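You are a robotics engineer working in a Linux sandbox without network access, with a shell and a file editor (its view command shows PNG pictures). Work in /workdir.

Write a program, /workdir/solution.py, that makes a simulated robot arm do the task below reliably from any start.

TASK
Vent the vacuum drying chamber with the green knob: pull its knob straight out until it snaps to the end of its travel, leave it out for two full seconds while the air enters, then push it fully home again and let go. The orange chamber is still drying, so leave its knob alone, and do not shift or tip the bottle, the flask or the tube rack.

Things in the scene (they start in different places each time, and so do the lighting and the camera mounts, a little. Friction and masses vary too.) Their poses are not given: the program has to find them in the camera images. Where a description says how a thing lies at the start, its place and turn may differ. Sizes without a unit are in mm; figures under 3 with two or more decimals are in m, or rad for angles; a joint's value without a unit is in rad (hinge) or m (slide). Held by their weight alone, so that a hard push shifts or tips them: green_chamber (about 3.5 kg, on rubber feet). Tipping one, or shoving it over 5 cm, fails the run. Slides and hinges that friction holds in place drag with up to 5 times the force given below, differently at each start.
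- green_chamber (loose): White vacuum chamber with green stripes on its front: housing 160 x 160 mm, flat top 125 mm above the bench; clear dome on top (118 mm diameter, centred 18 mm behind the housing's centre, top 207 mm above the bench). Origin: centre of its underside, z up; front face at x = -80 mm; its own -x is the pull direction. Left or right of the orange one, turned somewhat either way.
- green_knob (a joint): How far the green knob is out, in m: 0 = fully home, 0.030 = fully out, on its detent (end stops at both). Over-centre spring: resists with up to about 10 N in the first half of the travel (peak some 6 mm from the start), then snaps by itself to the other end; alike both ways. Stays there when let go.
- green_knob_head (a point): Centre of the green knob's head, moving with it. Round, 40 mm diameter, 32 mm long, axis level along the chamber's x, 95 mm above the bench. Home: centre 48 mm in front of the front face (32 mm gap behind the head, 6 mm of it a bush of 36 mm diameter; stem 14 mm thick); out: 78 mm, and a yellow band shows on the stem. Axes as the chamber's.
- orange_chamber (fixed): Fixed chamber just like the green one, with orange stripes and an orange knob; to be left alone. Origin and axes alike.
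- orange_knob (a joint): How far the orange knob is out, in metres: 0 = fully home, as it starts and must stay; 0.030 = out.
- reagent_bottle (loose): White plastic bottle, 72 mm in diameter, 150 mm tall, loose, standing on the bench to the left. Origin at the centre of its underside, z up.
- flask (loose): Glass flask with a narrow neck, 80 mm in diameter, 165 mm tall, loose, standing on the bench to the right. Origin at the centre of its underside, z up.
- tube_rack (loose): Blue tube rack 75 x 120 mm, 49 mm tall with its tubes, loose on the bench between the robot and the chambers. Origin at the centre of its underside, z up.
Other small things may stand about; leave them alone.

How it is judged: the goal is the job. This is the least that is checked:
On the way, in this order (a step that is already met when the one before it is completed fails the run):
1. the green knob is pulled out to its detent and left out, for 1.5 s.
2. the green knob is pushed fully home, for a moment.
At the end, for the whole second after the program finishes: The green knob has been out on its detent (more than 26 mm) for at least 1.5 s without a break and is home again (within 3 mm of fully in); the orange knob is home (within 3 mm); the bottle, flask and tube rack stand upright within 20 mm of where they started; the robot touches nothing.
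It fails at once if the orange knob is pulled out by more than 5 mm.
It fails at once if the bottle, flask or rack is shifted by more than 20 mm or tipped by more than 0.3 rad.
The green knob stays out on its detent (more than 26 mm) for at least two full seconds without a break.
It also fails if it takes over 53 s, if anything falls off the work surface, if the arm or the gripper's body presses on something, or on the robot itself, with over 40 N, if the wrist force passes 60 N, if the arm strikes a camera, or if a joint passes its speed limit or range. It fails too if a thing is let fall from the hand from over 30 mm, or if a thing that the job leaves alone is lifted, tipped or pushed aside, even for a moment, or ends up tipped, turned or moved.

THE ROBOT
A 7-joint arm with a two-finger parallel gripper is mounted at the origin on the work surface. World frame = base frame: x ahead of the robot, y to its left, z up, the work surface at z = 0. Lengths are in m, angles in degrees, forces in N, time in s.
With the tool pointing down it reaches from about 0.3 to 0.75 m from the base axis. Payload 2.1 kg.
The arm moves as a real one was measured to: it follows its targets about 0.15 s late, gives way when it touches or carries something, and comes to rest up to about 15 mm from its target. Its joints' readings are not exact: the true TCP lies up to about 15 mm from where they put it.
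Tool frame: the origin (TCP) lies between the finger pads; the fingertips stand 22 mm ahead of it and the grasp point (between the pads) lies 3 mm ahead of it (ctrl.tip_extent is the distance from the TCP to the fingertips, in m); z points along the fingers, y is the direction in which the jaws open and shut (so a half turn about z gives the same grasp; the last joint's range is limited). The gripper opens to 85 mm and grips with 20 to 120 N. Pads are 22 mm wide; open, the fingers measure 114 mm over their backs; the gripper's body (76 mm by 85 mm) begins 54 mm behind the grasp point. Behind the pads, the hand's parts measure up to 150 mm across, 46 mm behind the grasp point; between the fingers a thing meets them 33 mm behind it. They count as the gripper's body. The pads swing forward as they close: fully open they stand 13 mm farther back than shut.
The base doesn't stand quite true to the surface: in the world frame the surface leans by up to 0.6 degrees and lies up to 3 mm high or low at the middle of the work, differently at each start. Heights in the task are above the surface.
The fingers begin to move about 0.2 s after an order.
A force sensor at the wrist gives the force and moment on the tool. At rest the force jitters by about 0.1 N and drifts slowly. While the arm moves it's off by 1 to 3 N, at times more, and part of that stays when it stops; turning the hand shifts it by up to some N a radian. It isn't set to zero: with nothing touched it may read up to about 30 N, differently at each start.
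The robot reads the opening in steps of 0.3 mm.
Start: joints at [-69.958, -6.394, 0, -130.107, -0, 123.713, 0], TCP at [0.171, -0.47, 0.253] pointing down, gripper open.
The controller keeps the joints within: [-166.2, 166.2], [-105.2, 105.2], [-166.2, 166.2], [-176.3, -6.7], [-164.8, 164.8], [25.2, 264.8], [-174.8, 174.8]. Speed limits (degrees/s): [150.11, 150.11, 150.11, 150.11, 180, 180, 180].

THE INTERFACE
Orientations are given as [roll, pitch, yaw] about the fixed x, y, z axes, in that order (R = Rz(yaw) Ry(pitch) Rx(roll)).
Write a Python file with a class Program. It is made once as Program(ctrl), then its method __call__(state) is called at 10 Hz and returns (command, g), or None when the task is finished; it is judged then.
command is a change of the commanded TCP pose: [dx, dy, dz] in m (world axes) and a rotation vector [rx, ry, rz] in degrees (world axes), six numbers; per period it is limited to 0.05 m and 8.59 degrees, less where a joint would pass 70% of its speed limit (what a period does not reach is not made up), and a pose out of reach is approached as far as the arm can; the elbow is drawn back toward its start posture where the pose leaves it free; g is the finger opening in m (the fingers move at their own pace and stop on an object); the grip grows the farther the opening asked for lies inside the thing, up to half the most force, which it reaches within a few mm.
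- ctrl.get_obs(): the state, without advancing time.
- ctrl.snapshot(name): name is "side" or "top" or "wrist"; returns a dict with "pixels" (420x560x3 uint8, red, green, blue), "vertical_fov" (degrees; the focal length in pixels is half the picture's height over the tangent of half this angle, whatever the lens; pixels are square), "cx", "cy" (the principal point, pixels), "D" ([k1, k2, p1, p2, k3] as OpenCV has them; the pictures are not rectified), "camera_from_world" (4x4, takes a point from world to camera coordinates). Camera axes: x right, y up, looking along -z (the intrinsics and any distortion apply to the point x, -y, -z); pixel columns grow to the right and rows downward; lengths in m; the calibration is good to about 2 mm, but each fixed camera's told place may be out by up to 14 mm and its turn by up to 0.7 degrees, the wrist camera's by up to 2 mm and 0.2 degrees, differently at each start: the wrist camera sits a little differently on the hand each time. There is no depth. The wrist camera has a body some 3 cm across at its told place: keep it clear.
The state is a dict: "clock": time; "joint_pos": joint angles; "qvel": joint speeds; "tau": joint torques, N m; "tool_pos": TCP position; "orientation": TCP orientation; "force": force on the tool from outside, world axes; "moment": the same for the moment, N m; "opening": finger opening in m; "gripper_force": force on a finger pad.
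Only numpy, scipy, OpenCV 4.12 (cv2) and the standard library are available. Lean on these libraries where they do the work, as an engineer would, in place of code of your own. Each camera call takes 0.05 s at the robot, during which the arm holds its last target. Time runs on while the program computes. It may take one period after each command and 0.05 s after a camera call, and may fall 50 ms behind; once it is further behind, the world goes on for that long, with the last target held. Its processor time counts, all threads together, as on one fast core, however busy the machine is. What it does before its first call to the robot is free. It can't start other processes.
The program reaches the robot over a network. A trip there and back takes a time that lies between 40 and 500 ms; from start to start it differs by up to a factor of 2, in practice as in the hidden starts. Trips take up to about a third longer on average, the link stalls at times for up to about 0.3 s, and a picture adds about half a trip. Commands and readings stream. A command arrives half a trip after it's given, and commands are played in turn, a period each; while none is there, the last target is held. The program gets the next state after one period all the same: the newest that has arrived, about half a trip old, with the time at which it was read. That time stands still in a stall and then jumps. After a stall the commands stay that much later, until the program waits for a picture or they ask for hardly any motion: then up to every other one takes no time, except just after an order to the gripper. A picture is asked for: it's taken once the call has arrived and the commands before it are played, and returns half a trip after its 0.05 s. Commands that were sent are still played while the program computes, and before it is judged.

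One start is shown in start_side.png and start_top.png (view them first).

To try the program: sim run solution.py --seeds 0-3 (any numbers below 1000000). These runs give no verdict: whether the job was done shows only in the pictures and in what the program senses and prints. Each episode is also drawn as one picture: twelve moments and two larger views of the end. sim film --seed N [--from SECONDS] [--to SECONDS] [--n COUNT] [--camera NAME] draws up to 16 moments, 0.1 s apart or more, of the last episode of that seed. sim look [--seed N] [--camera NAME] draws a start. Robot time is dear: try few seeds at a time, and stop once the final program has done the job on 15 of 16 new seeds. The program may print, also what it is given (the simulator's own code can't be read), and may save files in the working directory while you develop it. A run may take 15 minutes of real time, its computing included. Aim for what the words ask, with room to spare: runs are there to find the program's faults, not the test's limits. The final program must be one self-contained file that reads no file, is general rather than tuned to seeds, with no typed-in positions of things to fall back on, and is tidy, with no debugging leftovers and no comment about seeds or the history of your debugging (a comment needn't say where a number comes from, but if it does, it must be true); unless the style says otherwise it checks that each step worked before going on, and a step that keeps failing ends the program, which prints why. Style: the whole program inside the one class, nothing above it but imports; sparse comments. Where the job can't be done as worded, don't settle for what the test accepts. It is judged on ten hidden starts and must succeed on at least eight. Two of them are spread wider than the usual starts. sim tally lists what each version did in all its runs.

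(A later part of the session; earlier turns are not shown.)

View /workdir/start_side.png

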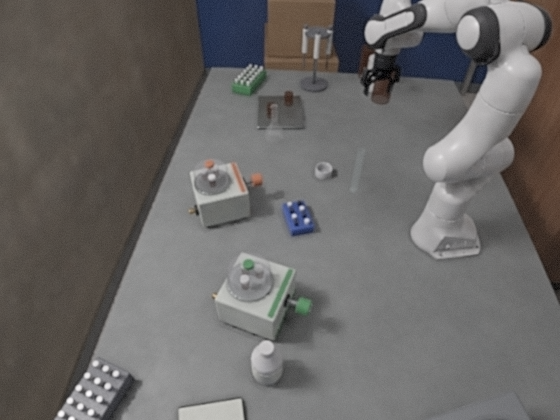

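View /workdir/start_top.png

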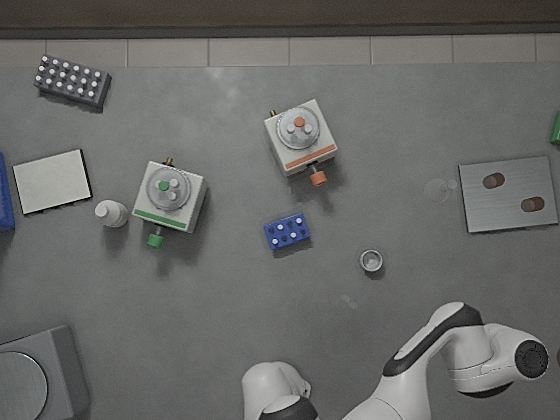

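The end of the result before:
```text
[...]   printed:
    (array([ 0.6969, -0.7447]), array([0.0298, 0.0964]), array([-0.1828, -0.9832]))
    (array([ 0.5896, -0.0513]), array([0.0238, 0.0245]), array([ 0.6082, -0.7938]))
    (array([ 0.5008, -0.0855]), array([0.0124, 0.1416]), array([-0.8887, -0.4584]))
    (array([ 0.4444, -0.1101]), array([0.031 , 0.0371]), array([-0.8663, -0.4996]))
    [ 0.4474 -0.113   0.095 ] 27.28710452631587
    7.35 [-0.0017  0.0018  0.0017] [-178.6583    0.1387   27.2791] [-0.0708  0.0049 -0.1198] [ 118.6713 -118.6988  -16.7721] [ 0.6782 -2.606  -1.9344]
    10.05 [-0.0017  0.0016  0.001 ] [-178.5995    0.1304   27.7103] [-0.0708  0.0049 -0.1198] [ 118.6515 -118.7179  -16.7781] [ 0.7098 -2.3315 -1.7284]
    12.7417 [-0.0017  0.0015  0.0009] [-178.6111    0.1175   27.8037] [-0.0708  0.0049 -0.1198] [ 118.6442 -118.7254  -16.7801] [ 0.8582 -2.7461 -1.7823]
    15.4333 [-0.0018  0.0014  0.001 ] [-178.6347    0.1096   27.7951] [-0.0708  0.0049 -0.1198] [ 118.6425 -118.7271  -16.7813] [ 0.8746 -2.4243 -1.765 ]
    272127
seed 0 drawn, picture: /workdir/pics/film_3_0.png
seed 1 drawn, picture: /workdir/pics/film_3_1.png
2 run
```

```bash
cd /workdir; python3 -c "
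import cv2,numpy as np,pickle
np.set_printoptions(precision=2,suppress=True,linewidth=200)
L,P=pickle.load(open('d/q272127.pkl','rb'))
im=[p['pixels'][...,::-1] for p in P[1:]]
cv2.imwrite('m.png',np.vstack([np.hstack(im[:3]),np.hstack(im[3:6])]))
for s in L[40:60:2]+L[142::2]: print('%.2f'%s['clock'],s['cmd']*1e3,s['tool_pos']*1e3,s['orientation'],s['force'],s['moment'])
"
```

View /workdir/m.png

```text
4.13 [523.92 230.15 330.04] [489.41 179.86 332.18] [-179.52   -0.84    2.45] [ 0.35  1.6  -8.44] [0.06 0.05 0.01]
4.34 [534.94 252.35 330.02] [511.2  218.04 330.98] [-179.3    -1.2     7.06] [-0.16  3.28 -8.91] [0.04 0.05 0.01]
4.55 [540.55 263.63 330.  ] [528.49 247.87 329.47] [-178.98   -1.76   10.49] [ 1.04  4.78 -8.99] [ 0.04  0.05 -0.  ]
4.74 [541.25 265.05 328.65] [537.96 262.95 328.53] [-178.85   -1.72   12.3 ] [ 0.38  3.23 -8.11] [ 0.02  0.05 -0.  ]
4.94 [541.25 265.05 318.66] [541.87 267.94 327.94] [-178.85   -1.43   12.78] [ 0.42  3.79 -7.98] [0.02 0.04 0.01]
5.14 [541.25 265.05 302.5 ] [542.41 267.24 324.21] [-179.05   -1.11   12.7 ] [-0.77  3.   -8.8 ] [-0.01  0.05  0.01]
5.34 [541.25 265.05 286.34] [540.28 266.27 311.27] [-179.26    0.19   12.72] [ 0.22  3.58 -7.56] [ 0.03  0.02 -0.  ]
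5.54 [541.25 265.05 276.35] [538.55 265.5  293.28] [-179.38    1.11   12.71] [ 0.13  3.62 -7.62] [ 0.02 -0.02 -0.  ]
5.74 [541.25 265.05 275.  ] [538.72 265.6  279.66] [-179.43    1.16   12.69] [ 0.47  3.26 -7.75] [ 0.04 -0.   -0.01]
5.93 [541.25 265.05 275.  ] [539.15 265.34 275.53] [-179.6     1.03   12.66] [ 0.44  3.63 -8.05] [ 0.03 -0.   -0.  ]
14.94 [541.25 265.05 155.  ] [540.75 262.84 155.88] [179.05   0.55  11.7 ] [-0.09  3.48 -8.01] [ 0.08  0.03 -0.  ]
15.16 [541.25 265.05 155.  ] [540.75 262.84 155.88] [179.05   0.55  11.69] [-0.07  3.65 -8.08] [0.08 0.02 0.  ]
15.91 [541.07 265.05 155.  ] [540.75 262.84 155.88] [179.05   0.55  11.68] [-0.1   3.72 -8.05] [0.08 0.03 0.  ]
16.12 [539.61 265.05 155.  ] [540.72 262.89 155.87] [179.05   0.55  11.68] [ 0.03  3.58 -8.04] [ 0.07  0.02 -0.  ]
16.31 [536.86 265.05 155.  ] [540.29 263.27 155.66] [179.05   0.58  11.71] [ 0.01  3.24 -7.88] [ 0.08  0.02 -0.01]
16.52 [533.06 265.05 155.  ] [538.65 263.88 154.24] [179.05   0.69  11.81] [ 0.21  3.84 -7.83] [0.06 0.01 0.  ]
16.71 [528.6  265.05 155.  ] [536.93 264.58 152.57] [179.04   0.77  11.93] [ 0.17  3.88 -8.07] [ 0.08  0.01 -0.01]
16.91 [523.9  265.05 155.  ] [534.   265.06 151.4 ] [179.04   0.85  12.07] [ 0.7   3.33 -8.26] [ 0.06 -0.01 -0.01]
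17.10 [519.44 265.05 155.  ] [529.54 265.13 151.7 ] [179.05   0.88  12.24] [ 0.61  3.69 -7.77] [ 0.07  0.01 -0.  ]
17.31 [515.64 265.05 155.  ] [524.52 264.93 152.01] [179.07   0.88  12.42] [-0.18  3.51 -8.32] [ 0.08  0.02 -0.  ]
17.51 [512.88 265.05 155.  ] [520.34 264.79 151.98] [179.08   0.88  12.57] [ 0.23  3.33 -8.64] [ 0.07  0.01 -0.  ]
17.71 [511.43 265.05 155.  ] [517.07 264.67 152.06] [179.1    0.87  12.69] [-0.28  3.56 -8.26] [0.08 0.02 0.  ]
17.91 [511.25 265.05 155.  ] [514.96 264.55 152.19] [179.11   0.85  12.76] [ 0.21  3.79 -8.4 ] [0.06 0.01 0.01]
18.11 [511.25 265.05 155.  ] [514.22 264.45 152.29] [179.12   0.83  12.78] [ 0.39  3.63 -8.1 ] [ 0.08  0.   -0.01]
18.31 [511.25 265.05 155.  ] [514.21 264.45 152.29] [179.13   0.82  12.77] [ 0.37  3.45 -7.93] [ 0.08  0.   -0.01]
18.51 [511.25 265.05 155.  ] [514.22 264.44 152.28] [179.13   0.81  12.76] [ 0.37  3.61 -8.  ] [ 0.08  0.01 -0.  ]
18.71 [511.25 265.05 155.  ] [514.22 264.45 152.28] [179.13   0.81  12.76] [ 0.43  3.62 -8.02] [ 0.07  0.01 -0.02]
18.90 [511.43 265.05 155.  ] [514.22 264.45 152.28] [179.13   0.81  12.75] [ 0.41  3.5  -8.19] [ 0.07 -0.   -0.  ]
19.11 [512.88 265.05 155.  ] [514.24 264.43 152.28] [179.13   0.81  12.74] [ 0.44  3.41 -8.03] [ 0.07  0.   -0.  ]
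19.31 [515.64 265.05 155.  ] [514.61 264.15 152.35] [179.13   0.77  12.7 ] [ 0.12  3.56 -8.27] [ 0.08  0.01 -0.01]
19.51 [519.44 265.05 155.  ] [515.53 263.4  152.49] [179.13   0.66  12.6 ] [ 0.29  3.46 -8.1 ] [0.08 0.02 0.  ]
19.71 [523.9  265.05 155.  ] [516.86 262.41 152.73] [179.14   0.49  12.47] [-0.03  3.58 -7.94] [0.08 0.02 0.  ]
19.91 [528.6  265.05 155.  ] [519.26 261.59 154.24] [179.16   0.26  12.3 ] [-0.05  3.38 -8.24] [ 0.06  0.03 -0.01]
20.11 [533.06 265.05 155.  ] [522.89 261.28 156.52] [179.2   -0.08  12.13] [ 0.35  3.14 -8.13] [0.06 0.05 0.01]
20.31 [536.86 265.05 155.  ] [527.46 261.55 156.39] [179.21  -0.27  11.96] [ 0.04  3.82 -8.36] [0.06 0.05 0.  ]
20.51 [539.61 265.05 155.  ] [532.26 262.13 155.72] [179.22  -0.44  11.81] [-0.06  3.46 -8.43] [0.06 0.05 0.01]
20.71 [541.07 265.05 155.  ] [536.02 262.66 155.56] [179.23  -0.61  11.71] [ 0.19  3.66 -8.69] [0.07 0.05 0.  ]
20.91 [541.25 265.05 155.  ] [538.35 262.98 155.43] [179.24  -0.71  11.69] [-0.06  3.47 -8.45] [0.06 0.06 0.01]
21.11 [541.25 265.05 155.  ] [539.19 263.19 155.28] [179.25  -0.74  11.69] [ 0.08  3.51 -8.03] [0.06 0.06 0.01]
21.30 [541.25 265.05 155.  ] [539.23 263.21 155.28] [179.25  -0.74  11.69] [-0.01  3.73 -8.18] [ 0.06  0.05 -0.  ]
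21.51 [541.25 265.05 155.  ] [539.23 263.21 155.28] [179.25  -0.74  11.7 ] [-0.12  3.67 -8.15] [0.07 0.06 0.02]
21.70 [541.25 265.05 155.  ] [539.23 263.21 155.28] [179.25  -0.74  11.7 ] [-0.13  3.56 -8.22] [0.06 0.06 0.  ]
21.90 [541.25 265.11 155.  ] [539.23 263.21 155.27] [179.25  -0.74  11.69] [-0.07  3.69 -8.17] [0.06 0.07 0.  ]
22.10 [541.25 265.59 155.  ] [539.23 263.21 155.28] [179.25  -0.74  11.7 ] [-0.1   3.63 -8.  ] [0.06 0.05 0.  ]
22.15 [541.25 266.51 155.  ] [539.24 263.21 155.28] [179.25  -0.74  11.69] [-0.19  3.71 -8.2 ] [ 0.06  0.06 -0.  ]
22.51 [541.25 267.78 155.  ] [539.54 263.36 155.41] [179.25  -0.76  11.69] [-0.01  3.8  -8.06] [ 0.07  0.05 -0.  ]
22.71 [541.25 269.26 155.  ] [539.89 263.54 155.39] [179.26  -0.78  11.69] [ 0.25  3.65 -8.21] [0.05 0.06 0.01]
22.92 [541.25 270.83 155.  ] [540.39 264.13 155.39] [179.27  -0.82  11.72] [ 0.06  3.63 -7.99] [ 0.06  0.06 -0.  ]
23.11 [541.25 272.32 155.  ] [540.45 265.72 155.36] [179.28  -0.85  11.86] [-0.08  3.43 -8.05] [0.05 0.06 0.  ]
23.30 [541.25 273.58 155.  ] [540.59 267.23 155.34] [179.29  -0.89  11.98] [ 0.05  3.61 -8.07] [0.07 0.05 0.  ]
23.51 [541.25 274.5  155.  ] [540.77 268.68 155.3 ] [179.31  -0.92  12.08] [ 0.05  3.8  -8.19] [0.06 0.05 0.  ]
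23.72 [541.25 274.98 155.  ] [540.9  269.92 155.26] [179.32  -0.95  12.17] [-0.12  3.39 -7.99] [ 0.05  0.07 -0.  ]
23.91 [541.25 275.05 155.  ] [541.01 270.85 155.25] [179.34  -0.97  12.23] [ 0.27  3.28 -8.28] [0.06 0.06 0.  ]
24.06 [541.25 275.05 155.  ] [541.07 271.12 155.2 ] [179.34  -0.97  12.25] [ 0.11  3.4  -8.5 ] [ 0.05  0.06 -0.  ]
24.31 [541.25 275.05 155.  ] [541.08 271.14 155.18] [179.34  -0.97  12.25] [ 0.08  3.37 -8.47] [0.04 0.06 0.01]
24.51 [541.25 275.05 155.  ] [541.08 271.14 155.18] [179.34  -0.97  12.25] [ 0.17  3.23 -8.36] [ 0.05  0.06 -0.  ]
24.71 [541.25 275.05 155.  ] [541.08 271.14 155.18] [179.35  -0.97  12.25] [ 0.14  3.34 -8.38] [0.04 0.05 0.  ]
24.90 [541.25 274.98 155.  ] [541.08 271.15 155.19] [179.35  -0.97  12.25] [ 0.17  3.39 -8.35] [ 0.05  0.07 -0.  ]
25.11 [541.25 274.5  155.  ] [541.08 271.16 155.18] [179.35  -0.97  12.24] [ 0.09  3.41 -8.51] [0.05 0.06 0.  ]
25.31 [541.25 273.58 155.  ] [541.08 271.16 155.18] [179.35  -0.97  12.24] [ 0.18  3.38 -8.17] [0.05 0.06 0.  ]
25.50 [541.25 272.32 155.  ] [541.08 271.16 155.18] [179.35  -0.97  12.24] [ 0.09  3.54 -8.4 ] [0.04 0.07 0.  ]
25.71 [541.25 270.83 155.  ] [541.07 271.16 155.18] [179.35  -0.97  12.24] [-0.03  3.38 -8.4 ] [0.05 0.06 0.  ]
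25.90 [541.25 269.26 155.  ] [541.2  270.92 155.18] [179.34  -0.97  12.22] [ 0.06  3.6  -8.32] [ 0.07  0.07 -0.  ]
26.11 [541.25 267.78 155.  ] [541.86 269.58 155.19] [179.3   -0.98  12.09] [ 0.38  3.33 -7.81] [ 0.05  0.06 -0.  ]
26.31 [541.25 266.51 155.  ] [542.42 268.46 155.18] [179.28  -0.99  11.98] [ 0.1   3.46 -8.47] [ 0.06  0.07 -0.01]
26.51 [541.25 265.59 155.  ] [542.96 267.37 155.18] [179.27  -0.99  11.87] [ 0.06  3.6  -8.18] [0.06 0.06 0.02]
26.72 [541.25 265.11 155.  ] [543.38 266.52 155.18] [179.27  -0.99  11.78] [-0.03  3.55 -8.33] [0.06 0.07 0.01]
26.90 [541.25 265.05 155.  ] [543.59 266.08 155.18] [179.26  -0.99  11.73] [-0.09  3.36 -8.3 ] [ 0.05  0.07 -0.  ]
26.92 [541.25 265.05 155.  ] [543.6  266.05 155.18] [179.26  -0.99  11.73] [ 0.04  3.52 -8.34] [0.05 0.06 0.01]
27.29 [541.25 265.05 155.  ] [543.67 265.92 155.18] [179.26  -0.99  11.72] [ 0.1   3.57 -8.3 ] [ 0.06  0.07 -0.  ]
27.49 [541.25 265.05 155.  ] [543.67 265.92 155.19] [179.26  -0.99  11.72] [ 0.21  3.66 -8.24] [0.05 0.07 0.01]
27.70 [541.25 265.05 155.  ] [543.67 265.92 155.18] [179.26  -0.99  11.72] [ 0.13  3.47 -8.3 ] [0.06 0.05 0.  ]
```

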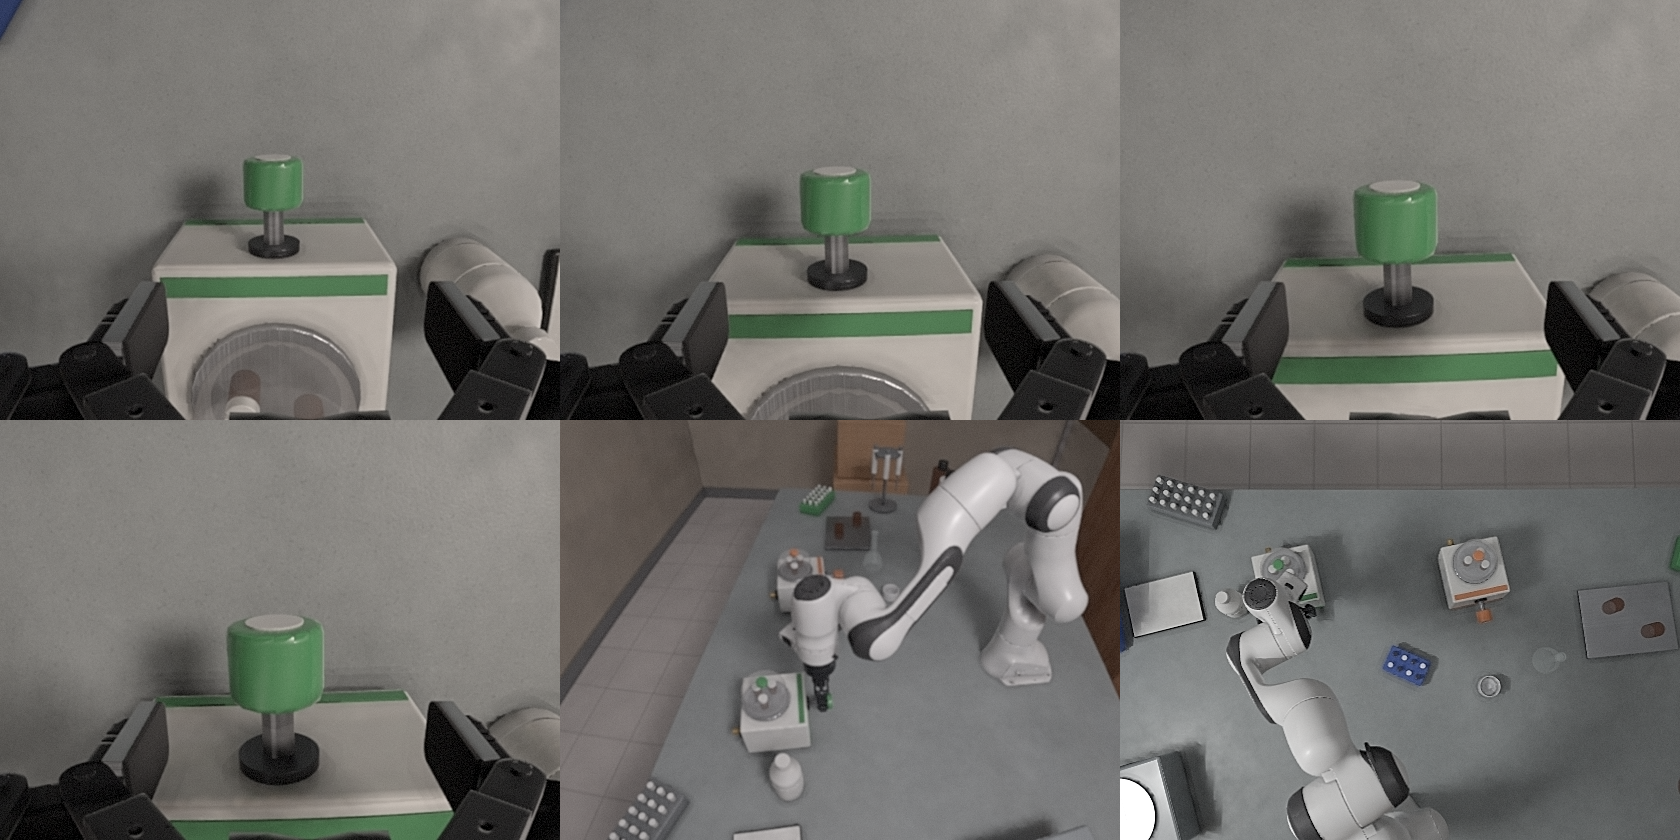

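```bash
cd /workdir; cat > off.py <<'E'
import cv2,numpy as np,pickle
from scipy.optimize import least_squares
from scipy.spatial.transform import Rotation as R
np.set_printoptions(precision=2,suppress=True,linewidth=200)
L,P=pickle.load(open('d/q272127.pkl','rb'))
def K(p):
    f=210/np.tan(np.radians(p['vertical_fov']/2)); return np.array([[f,0,p['cx']],[0,f,p['cy']],[0,0,1]])
def proj(p,X):
    T=p['camera_from_world']; c=(X@T[:3,:3].T+T[:3,3])*[1,-1,-1]
    return cv2.projectPoints(c,np.zeros(3),np.zeros(3),K(p),p['D'])[0].reshape(-1,2)
def plane(p,px,z):
    u=cv2.undistortPoints(np.float64(px).reshape(-1,1,2),K(p),p['D']).reshape(-1,2)
    T=np.linalg.inv(p['camera_from_world']); d=np.c_[u[:,0],-u[:,1],-np.ones(len(u))]@T[:3,:3].T
    return T[:3,3]+d*((z-T[2,3])/d[:,2:])
def green(p):
    a=cv2.GaussianBlur(p['pixels'].astype(np.float32),(0,0),.7)
    return (a[...,1]-np.maximum(a[...,0],a[...,2]))/(a[...,1]+20)
ims=[]
for p in (P[1],P[4]):
    g=green(p); ims.append(np.hstack([p['pixels'][...,::-1],cv2.cvtColor(np.uint8(np.clip(g*600,0,255)),8)]))
    print(g[230,240:330:3]); 
cv2.imwrite('m.png',cv2.resize(np.vstack([i[130:] for i in ims]),None,fx=1.7,fy=1.7))
E
python3 off.py
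```

View /workdir/m.png

```text
[-0.02 -0.02 -0.02 -0.02 -0.03 -0.03 -0.03 -0.03 -0.03 -0.03 -0.03 -0.04 -0.03 -0.03 -0.04 -0.03 -0.03 -0.03 -0.03 -0.03 -0.03 -0.03 -0.03 -0.03 -0.03 -0.03 -0.03 -0.03 -0.03 -0.03]
[ 0.27  0.3   0.3   0.29  0.29  0.29  0.28  0.28  0.28  0.28  0.28  0.29  0.29  0.29  0.28  0.27  0.27  0.27  0.27  0.27  0.28  0.28  0.29  0.29  0.28  0.27  0.26  0.19  0.05 -0.01]
```

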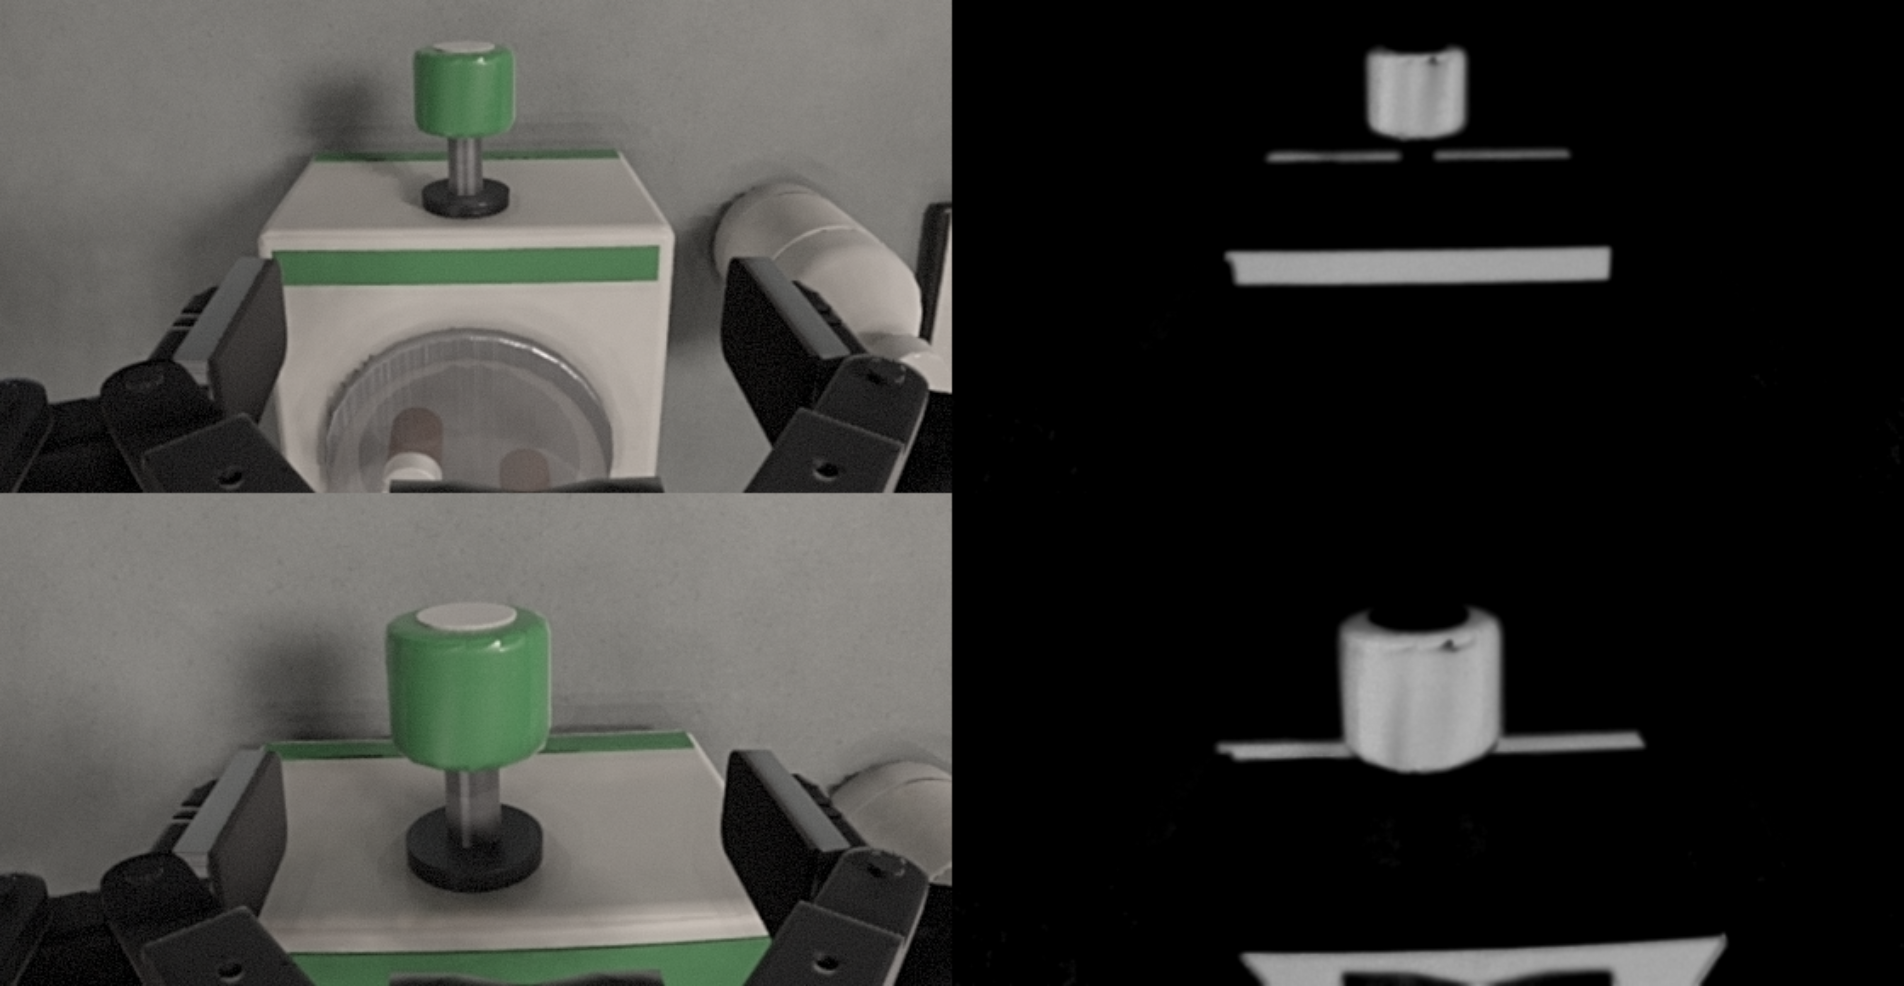

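```bash
cd /workdir; sed -i '/^ims=/,$d' off.py; cat > off2.py <<'E'
from off import *
from scipy.spatial import ConvexHull
import time
def rays(p,px):
    return cv2.undistortPoints(np.float64(px).reshape(-1,1,2),K(p),p['D']).reshape(-1,2)*K(p)[0,0]
def pj(p,X):
    T=p['camera_from_world']; c=(X@T[:3,:3].T+T[:3,3])*[1,-1,-1]; return c[:,:2]/c[:,2:]*K(p)[0,0]
def edges(p):
    g=cv2.resize(green(p),None,fx=2,fy=2); cs,_=cv2.findContours(np.uint8(g>.13),cv2.RETR_EXTERNAL,cv2.CHAIN_APPROX_NONE)
    e=np.vstack([c[::3,0] for c in cs if len(c)>60]); return rays(p,(e+.5)/2-.5)
def knob(fr):
    a=np.linspace(0,2*np.pi,36,endpoint=False); o=[]
    for b in np.linspace(0,np.pi/2,4):
        for sg in(-1,1):
            r=.02-fr+fr*np.cos(b); o.append(np.c_[np.full(36,sg*(.016-fr+fr*np.sin(b))),r*np.cos(a),r*np.sin(a)])
    return np.vstack(o)
def dist(p,X,e):
    q=ConvexHull(pj(p,X)).equations; return (e@q[:,:2].T+q[:,2]).max(1)
def res(x,p,e,dims):
    Rm=R.from_euler('z',x[3]).as_matrix(); x0,x1,h,fr=dims
    S=np.array([[a,b,.03] for a in(x0,x1) for b in(-h,h)])
    d=np.c_[dist(p,knob(fr)@Rm.T+x[:3],e),dist(p,S@Rm.T+x[:3],e)]
    return d[np.arange(len(e)),abs(d).argmin(1)]
E_=[edges(p) for p in P[1:5]]
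x=np.array([.541,.265,.095,.21]); dims=np.array([.054,.068,.074,.004])
xs=[]
for p,e in zip(P[1:5],E_):
    for sc in (15,4,1):
        x=least_squares(res,x,args=(p,e,dims),loss='cauchy',f_scale=sc,x_scale=[.01,.01,.01,.1]).x
    print(x[:3]*1e3,np.degrees(x[3]),np.mean(abs(res(x,p,e,dims))<1)); xs.append(x)
f=lambda v:np.concatenate([res(v[4+4*i:8+4*i],P[1+i],E_[i],v[:4]) for i in range(4)])
v=least_squares(f,np.r_[dims,np.ravel(xs)],loss='arctan',f_scale=1,x_scale=.01).x; print(v[:4]*1e3); print(v[4:].reshape(4,4)*[1e3,1e3,1e3,57.3])
f=lambda v:np.concatenate([res(v[4:],P[1+i],E_[i],v[:4]) for i in range(4)])
v=least_squares(f,np.r_[dims,xs[1]],loss='cauchy',f_scale=1,x_scale=.01).x; print(v*1e3)
E
python3 off2.py
```

```text
[544.15 251.11  92.75] 13.781389816645868 0.5633802816901409
[542.12 252.84  96.7 ] 14.047115239880583 0.5211459754433834
[539.75 253.58 100.42] 14.17202406596315 0.5137844611528822
[539.24 254.63  97.12] 11.690831312620807 0.21654501216545013
[57.15 71.66 76.39  2.49]
[[543.93 250.71  86.29  13.78]
 [542.34 252.42  90.72  14.02]
 [540.17 253.55  95.17  14.16]
 [539.7  254.44  92.81  11.77]]
[ 51.07  65.03  72.31  -0.   542.94 254.03  99.93 246.08]
```

```bash
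cd /workdir; cat > off3.py <<'E'
exec(open('off2.py').read().split('E_=')[0])
def draw(p,x,dims,e):
    im=cv2.resize(p['pixels'][...,::-1],None,fx=3,fy=3,interpolation=cv2.INTER_CUBIC)
    Rm=R.from_euler('z',x[3]).as_matrix(); x0,x1,h,fr=dims
    S=np.array([[a,b,.03] for a in(x0,x1) for b in(-h,h)])
    for X in (knob(fr),S):
        q=(proj(p,X@Rm.T+x[:3])+.5)*3-.5; cv2.polylines(im,[cv2.convexHull(np.int32(q.round()))],True,(0,0,255),1)
    return im[400:1260,400:1400]
ims=[]
for p in P[1:5]:
    m=cv2.morphologyEx(np.uint8(cv2.resize(green(p),None,fx=2,fy=2)>.13),cv2.MORPH_OPEN,np.ones((1,1)))
    e=edges(p); x=np.array([.541,.254,.095]); dims=np.array([.054,.068,.074,.004])
    Rm=R.from_euler('z',.245).as_matrix()
    for sc in (8,3,.7):
        x=least_squares(lambda x:dist(p,knob(.004)@Rm.T+x,e),x,loss='arctan',f_scale=sc,x_scale=.01).x
    print(x*1e3); ims.append(draw(p,np.r_[x,.245],dims,e))
cv2.imwrite('m.png',np.vstack([np.hstack(ims[:2]),np.hstack(ims[2:])]))
E
python3 off3.py
```

View /workdir/m.png

```text
[538.15 253.39 126.99]
[541.54 252.12  89.63]
[540.01 253.37  93.49]
[539.01 254.37  95.47]
```

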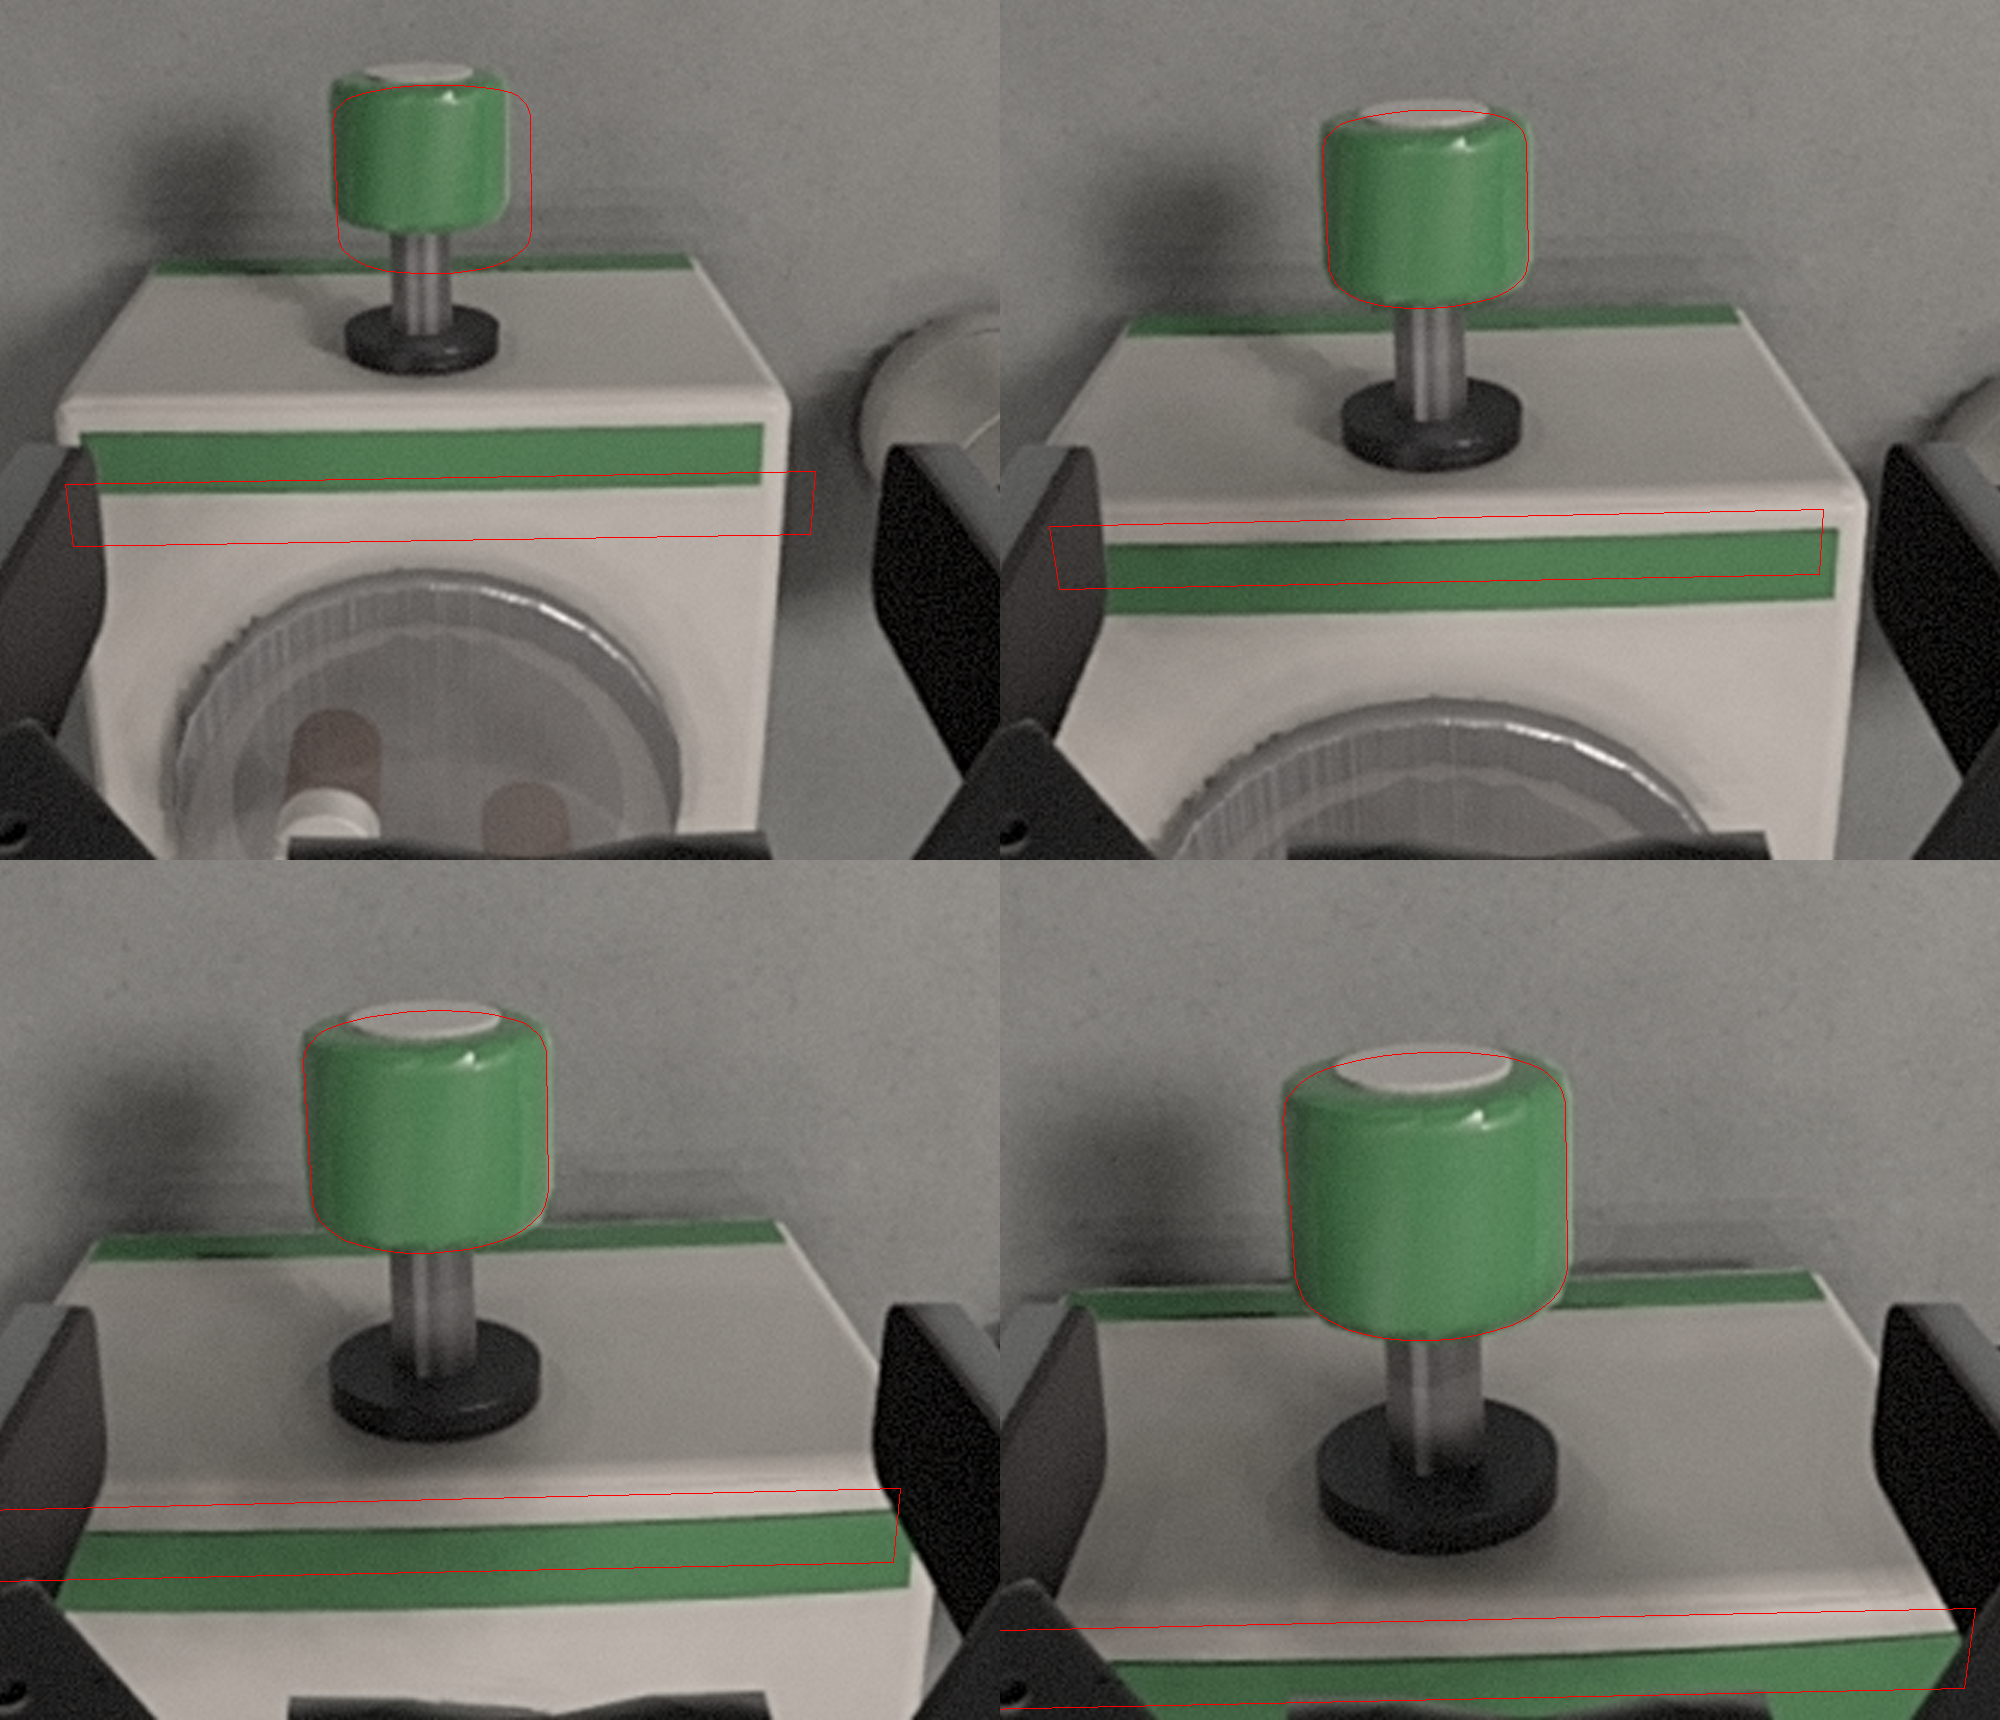

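```bash
cd /workdir; cat > solution.py <<'E'
import cv2
import numpy as np
from scipy.optimize import least_squares
from scipy.spatial import ConvexHull
from scipy.spatial.transform import Rotation


class Program:
    """Grips the green knob from above, pulls it, lets it rest, and pushes it home."""

    DT = 0.1
    UP = np.array([0.0, 0.0, 1.0])
    OPEN, READY, SHUT = 0.085, 0.066, 0.030
    KNOB_RADIUS, KNOB_LENGTH, KNOB_HEIGHT, TRAVEL = 0.020, 0.032, 0.095, 0.030
    # The stripe on the housing's top; STRIPE_AT is taken from the knob's centre at home.
    STRIPE_LENGTH, STRIPE_WIDTH = 0.150, 0.014
    STRIPE_AT = np.array([0.061, 0.0, 0.0305])
    VIEW_AT = np.array([0.045, 0.0, 0.125])
    TRANSIT_HEIGHT = 0.34
    VENT_TIME = 2.5
    FORCE_LIMIT = 20.0
    TRIES = 3

    class Failure(Exception):
        pass

    def __init__(self, ctrl):
        self.ctrl = ctrl
        self.state = ctrl.get_obs()
        self.target = self.position()
        self.attitude = Rotation.from_euler("xyz", self.state["orientation"], degrees=True)
        self.opening = self.OPEN
        self.bias = np.zeros(3)
        self.force_zero = np.zeros(3)
        self.home = self.axes = self.knob = self.extension = None
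        self.steps = self.job()

    def __call__(self, state):
        self.state = state
        try:
            return next(self.steps, None)
        except self.Failure as why:
            print(f"Stopped: {why}")
            return None

    # The job

    def job(self):
        self.find_chamber()
        yield from self.transit()
        yield from self.inspect()
        yield from self.inspect()
        yield from self.set_knob(self.TRAVEL, "out")
        yield from self.wait(self.VENT_TIME)
        yield from self.set_knob(0.0, "home")
        print("Vented: the green knob is home again.")

    def set_knob(self, goal, name):
        for _ in range(self.TRIES):
            trouble = yield from self.grip()
            if not trouble:
                trouble = yield from self.stroke(-1.0 if goal else 1.0)
            yield from self.release()
            yield from self.inspect()
            print(f"Knob seen {1000 * self.extension:.1f} mm out. {trouble or ''}")
            if abs(self.extension - goal) < 0.003:
                return
        raise self.Failure(f"the knob would not go {name}")

    def transit(self):
        yield from self.move(np.r_[self.target[:2], self.TRANSIT_HEIGHT])
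        above = np.r_[self.viewpoint()[:2], self.TRANSIT_HEIGHT]
        yield from self.move(above, self.grasp_attitude())

    def inspect(self):
        for _ in range(self.TRIES):
            yield from self.move(self.viewpoint() + self.bias, self.grasp_attitude())
            yield from self.rest()
            if self.measure():
                return
            self.bias += 0.5 * (self.target - self.bias - self.position())
        raise self.Failure("the wrist camera cannot make out the knob and the stripe")

    def grip(self):
        self.opening = self.READY
        grasp = self.knob + 0.002 * self.UP
        yield from self.move(grasp + 0.06 * self.UP + self.bias)
        self.force_zero = np.array(self.state["force"])
        if (yield from self.move(grasp + self.bias, speed=0.08, guarded=True)):
            return "The hand met something on the way down."
        yield from self.settle(grasp)
        yield from self.tare()
        while self.opening > self.SHUT:
            self.opening -= 0.006 if self.opening > 0.052 else 0.003
            yield self.command(self.target + self.give())
        for _ in range(5):
            yield self.command(self.target + self.give())
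        if abs(self.state["opening"] - 2 * self.KNOB_RADIUS) > 0.005:
            return "The fingers did not close on the knob."
        return None

    def stroke(self, sign):
        ahead = sign * self.axes[:, 0]
        start = self.position()
        for _ in range(60):
            travel = (self.position() - start) @ ahead
            resistance = -self.force() @ ahead
            if travel > 0.8 * self.TRAVEL and resistance > 4.0:
                return None
            if resistance > self.FORCE_LIMIT:
                return "The knob resisted too hard."
            if travel > self.TRAVEL + 0.008:
                break
            yield self.command(self.target + 0.0015 * ahead + self.give())
        return "The end stop was not felt."

    def release(self):
        # Take the load off first, so that the arm does not spring when the fingers open.
        ahead = self.axes[:, 0]
        self.opening = self.OPEN
        yield from self.move(self.target + ahead * ((self.position() + self.bias - self.target) @ ahead))
        for _ in range(20):
            if self.state["opening"] > 0.06:
                break
            yield self.command(self.target)
        else:
            raise self.Failure("the fingers do not open")
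        yield from self.move(np.r_[self.target[:2], self.home[2] + 0.07])

    # Motion

    def position(self):
        return np.array(self.state["tool_pos"])

    def force(self):
        return np.array(self.state["force"]) - self.force_zero

    def viewpoint(self):
        return self.home + self.axes @ self.VIEW_AT

    def grasp_attitude(self):
        return Rotation.from_matrix(self.axes @ np.diag([1.0, -1.0, -1.0]))

    def command(self, target, attitude=None):
        attitude = self.attitude if attitude is None else attitude
        turn = (attitude * self.attitude.inv()).as_rotvec(degrees=True)
        change = np.r_[target - self.target, turn]
        self.target, self.attitude = target, attitude
        return change, self.opening

    def move(self, goal, attitude=None, speed=0.25, guarded=False):
        """Eases the target to the goal; a guarded move returns True if the hand meets something."""
        start, first = self.target, self.attitude
        turn = np.zeros(3) if attitude is None else (attitude * first.inv()).as_rotvec()
        distance = np.linalg.norm(goal - start)
        duration = max(distance / speed, 2.5 * np.sqrt(distance), np.linalg.norm(turn) / 0.7, self.DT)
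        count = int(np.ceil(duration / self.DT))
        for i in range(1, count + 1):
            if guarded and np.linalg.norm(self.force()) > 10.0:
                return True
            share = (1 - np.cos(np.pi * i / count)) / 2
            yield self.command(start + share * (goal - start), Rotation.from_rotvec(share * turn) * first)
        return False

    def wait(self, duration):
        end = self.state["clock"] + duration
        while self.state["clock"] < end:
            yield self.command(self.target)

    def rest(self):
        yield from self.wait(0.3)
        for _ in range(15):
            if np.abs(self.state["qvel"]).max() < 0.8:
                return
            yield self.command(self.target)

    def settle(self, goal):
        """Learns how far the arm stops from its target, and makes up for it."""
        for _ in range(4):
            yield from self.rest()
            error = goal - self.position()
            if np.linalg.norm(error) < 0.004:
                return
            self.bias += 0.7 * error
            yield from self.move(goal + self.bias)

    def tare(self):
        readings = []
        for _ in range(3):
            yield self.command(self.target)
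            readings.append(self.state["force"])
        self.force_zero = np.mean(readings, axis=0)

    def give(self):
        """A small step that eases the forces across the knob's axis."""
        across = (self.axes.T @ self.force()) * [0, 1, 1]
        excess = across - np.clip(across, -1.5, 1.5)
        return self.axes @ np.clip(1e-4 * excess, -0.001, 0.001)

    # Vision

    def find_chamber(self):
        for name in ("top", "side") * self.TRIES:
            picture = self.ctrl.snapshot(name)
            pair = self.knob_and_stripe(picture, thinnest=1)
            if pair:
                self.home, yaw = pair[2:]
                self.axes = Rotation.from_euler("z", yaw).as_matrix()
                return
        raise self.Failure("no chamber with a green stripe and knob is in sight")

    def measure(self):
        """Fits the stripe's and the knob's outlines in a wrist picture."""
        picture = self.ctrl.snapshot("wrist")
        pair = self.knob_and_stripe(picture, thinnest=15)
        if not pair:
            return False
        knob_rays, stripe_rays, home, yaw = pair
        corners = self.STRIPE_AT + 0.5 * np.array(
            [[a * self.STRIPE_WIDTH, b * self.STRIPE_LENGTH, 0] for a in (-1, 1) for b in (-1, 1)])
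        pose, stripe_error = self.fit(
            picture, stripe_rays, lambda p: p[:3] + Rotation.from_euler("z", p[3]).apply(corners),
            np.r_[home, yaw])
        home, axes = pose[:3], Rotation.from_euler("z", pose[3]).as_matrix()
        head = self.knob_shape()
        seen = axes.T @ (self.on_plane(picture, knob_rays, home[2]).mean(axis=0) - home)
        shift, knob_error = self.fit(
            picture, knob_rays, lambda p: home + (head + np.r_[p, 0]) @ axes.T, seen[:2])
        self.fits = (home, np.degrees(pose[3]), shift * 1000, stripe_error, knob_error)
        if max(stripe_error, knob_error) > 2.0 or abs(shift[1]) > 0.005:
            return False
        self.home, self.axes, self.extension = home, axes, -shift[0]
        self.knob = home + axes @ np.r_[shift, 0]
        return True

    def knob_shape(self):
        angles = np.linspace(0, 2 * np.pi, 36, endpoint=False)
        half, bevel = self.KNOB_LENGTH / 2, 0.002
        rings = [(half, self.KNOB_RADIUS - bevel), (half - bevel, self.KNOB_RADIUS)]
        return np.array([[side * x, r * np.cos(a), r * np.sin(a)]
                         for x, r in rings for side in (-1, 1) for a in angles])

    def knob_and_stripe(self, picture, thinnest):
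        """Finds the two green patches that lie as the knob and the top stripe do."""
        stripe_height = self.KNOB_HEIGHT + self.STRIPE_AT[2]
        patches = []
        for rays in self.green_outlines(picture, thinnest):
            points = self.on_plane(picture, rays, stripe_height)[:, :2]
            centre, (a, b), angle = cv2.minAreaRect(np.float32(points))
            patches.append((rays, np.array(centre), max(a, b), min(a, b), np.radians(angle + 90 * (a > b))))
        best, least = None, np.inf
        for stripe, centre, length, width, yaw in patches:
            if not (0.11 < length < 0.19 and width < 0.03):
                continue
            yaw = np.arctan(np.tan(yaw))
            axes = Rotation.from_euler("z", yaw).as_matrix()
            home = np.r_[centre, stripe_height] - axes @ self.STRIPE_AT
            for knob, _, long_side, short_side, _ in patches:
                if short_side < 0.018 or long_side > 0.06:
                    continue
                x, y, _ = axes.T @ (self.on_plane(picture, knob, self.KNOB_HEIGHT).mean(axis=0) - home)
                miss = np.hypot(x - np.clip(x, -self.TRAVEL, 0), y)
                if miss < min(least, 0.02):
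                    best, least = (knob, stripe, home, yaw), miss
        return best

    def green_outlines(self, picture, thinnest):
        """Outlines of the green patches, as undistorted image points at unit depth."""
        rgb = cv2.GaussianBlur(picture["pixels"].astype(np.float32), (0, 0), 0.7)
        green = (rgb[..., 1] - np.maximum(rgb[..., 0], rgb[..., 2])) / (rgb[..., 1] + 20)
        mask = np.uint8(cv2.resize(green, None, fx=2, fy=2) > 0.12)
        mask = cv2.morphologyEx(mask, cv2.MORPH_OPEN, np.ones((2 * thinnest + 1,) * 2, np.uint8))
        contours, _ = cv2.findContours(mask, cv2.RETR_EXTERNAL, cv2.CHAIN_APPROX_NONE)
        f = self.focal_length(picture)
        lens = np.array([[f, 0, picture["cx"]], [0, f, picture["cy"]], [0, 0, 1]])
        return [cv2.undistortPoints(c[::2] / 2 - 0.25, lens, np.asarray(picture["D"], float))[:, 0]
                for c in contours if len(c) > 40]

    def fit(self, picture, rays, shape, guess):
        """Moves a convex shape onto an outline; also returns the median gap in pixels."""
        view, f = np.asarray(picture["camera_from_world"]), self.focal_length(picture)

        def gaps(parameters):
            points = (shape(parameters) @ view[:3, :3].T + view[:3, 3]) * [1, -1, -1]
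            sides = ConvexHull(points[:, :2] / points[:, 2:]).equations
            return f * (rays @ sides[:, :2].T + sides[:, 2]).max(axis=1)

        for scale in (5.0, 1.0):
            result = least_squares(gaps, guess, loss="cauchy", f_scale=scale, x_scale=0.01, max_nfev=20)
            guess = result.x
        return guess, np.median(np.abs(result.fun))

    @staticmethod
    def focal_length(picture):
        return picture["pixels"].shape[0] / 2 / np.tan(np.radians(picture["vertical_fov"]) / 2)

    @staticmethod
    def on_plane(picture, rays, height):
        pose = np.linalg.inv(picture["camera_from_world"])
        directions = np.c_[rays[:, 0], -rays[:, 1], -np.ones(len(rays))] @ pose[:3, :3].T
        return pose[:3, 3] + directions * (height - pose[2, 3]) / directions[:, 2:]
E
cat > wrap.txt <<'E'

import pickle, time
_P = Program
class _C:
    def __init__(s, c): s.c = c; s.pics = []
    def get_obs(s): return s.c.get_obs()
    def snapshot(s, n):
        p = s.c.snapshot(n); s.pics.append(dict(p, name=n, st=s.c.get_obs())); return p
class Program(_P):
    def __init__(s, ctrl):
        np.set_printoptions(precision=4, suppress=True, linewidth=200)
        s.log = []; super().__init__(_C(ctrl))
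    def measure(s):
        s.fits = None; t = time.process_time(); r = super().measure(); print('%.1f' % s.state['clock'], r, s.fits, 'cpu %.2f' % (time.process_time() - t)); return r
    def __call__(s, st):
        o = super().__call__(st)
        g = s.steps; ph = []
        while g is not None and g.gi_frame is not None: ph.append(g.gi_code.co_name); g = g.gi_yieldfrom
        s.log.append(dict(st, cmd=s.target.copy(), g=s.opening, ph='/'.join(ph[1:]), axes=s.axes, home=s.home, zero=s.force_zero.copy(), bias=s.bias.copy()))
        if o is None:
            n = 'd/r%d.pkl' % int(abs(s.log[0]['force'][0]) * 1e6); print(n); pickle.dump((s.log, s.ctrl.pics), open(n, 'wb'))
        return o
E
cat > show.py <<'E'
import pickle,sys,numpy as np
np.set_printoptions(precision=1,suppress=True,linewidth=200,floatmode='fixed')
L,P=pickle.load(open(sys.argv[1],'rb'))
for s in L:
    if any(k in s['ph'] for k in sys.argv[2:]):
        A=s['axes'].T; print('%.2f'%s['clock'],s['ph'][9:].ljust(18),A@(s['cmd']-s['home'])*1e3,A@(s['tool_pos']-s['home'])*1e3,A@(s['force']-s['zero']),'%.0f %.1f %.0f'%(s['g']*1e3,s['opening']*1e3,s['gripper_force']))
E
cat > t.py <<'E'
import pickle,numpy as np,time
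from solution import Program
L,P=pickle.load(open('d/q272127.pkl','rb'))
d=pickle.load(open('d/p0.pkl','rb'))
class C:
    def get_obs(s): return L[0]
    def snapshot(s,n): return s.p
c=C(); g=Program(c)
for p in (P[0],P[5],d['top'],d['side']):
    r=g.knob_and_stripe(p,1); print(r and r[2:])
for p in P[1:4]:
    c.p=p; g.fits=None; t=time.time(); print(g.measure(),g.fits,time.time()-t)
E
python3 t.py
```

```text
(array([0.54033406, 0.26451646, 0.095     ]), np.float64(0.20915007456309836))
None
(array([ 0.44700115, -0.11390328,  0.095     ]), np.float64(0.4800792612769871))
(array([ 0.45339069, -0.13246105,  0.095     ]), np.float64(0.47243129512703835))
True (array([0.5455103 , 0.25187417, 0.08914646]), np.float64(13.764036245522767), array([-4.61188158, -0.77584587]), np.float64(0.17422568000422348), np.float64(0.4256022586910268)) 0.032657623291015625
True (array([0.54040161, 0.25027906, 0.10009052]), np.float64(14.026732153395093), array([2.44087032, 2.10853774]), np.float64(0.1390129693554591), np.float64(1.9813235749669733)) 0.03296518325805664
False (array([0.53195512, 0.26982788, 0.10485961]), np.float64(14.14780816946582), array([  2.3801756 , -18.07526321]), np.float64(0.1450269917324743), np.float64(3.887610714269771)) 0.03679847717285156
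```

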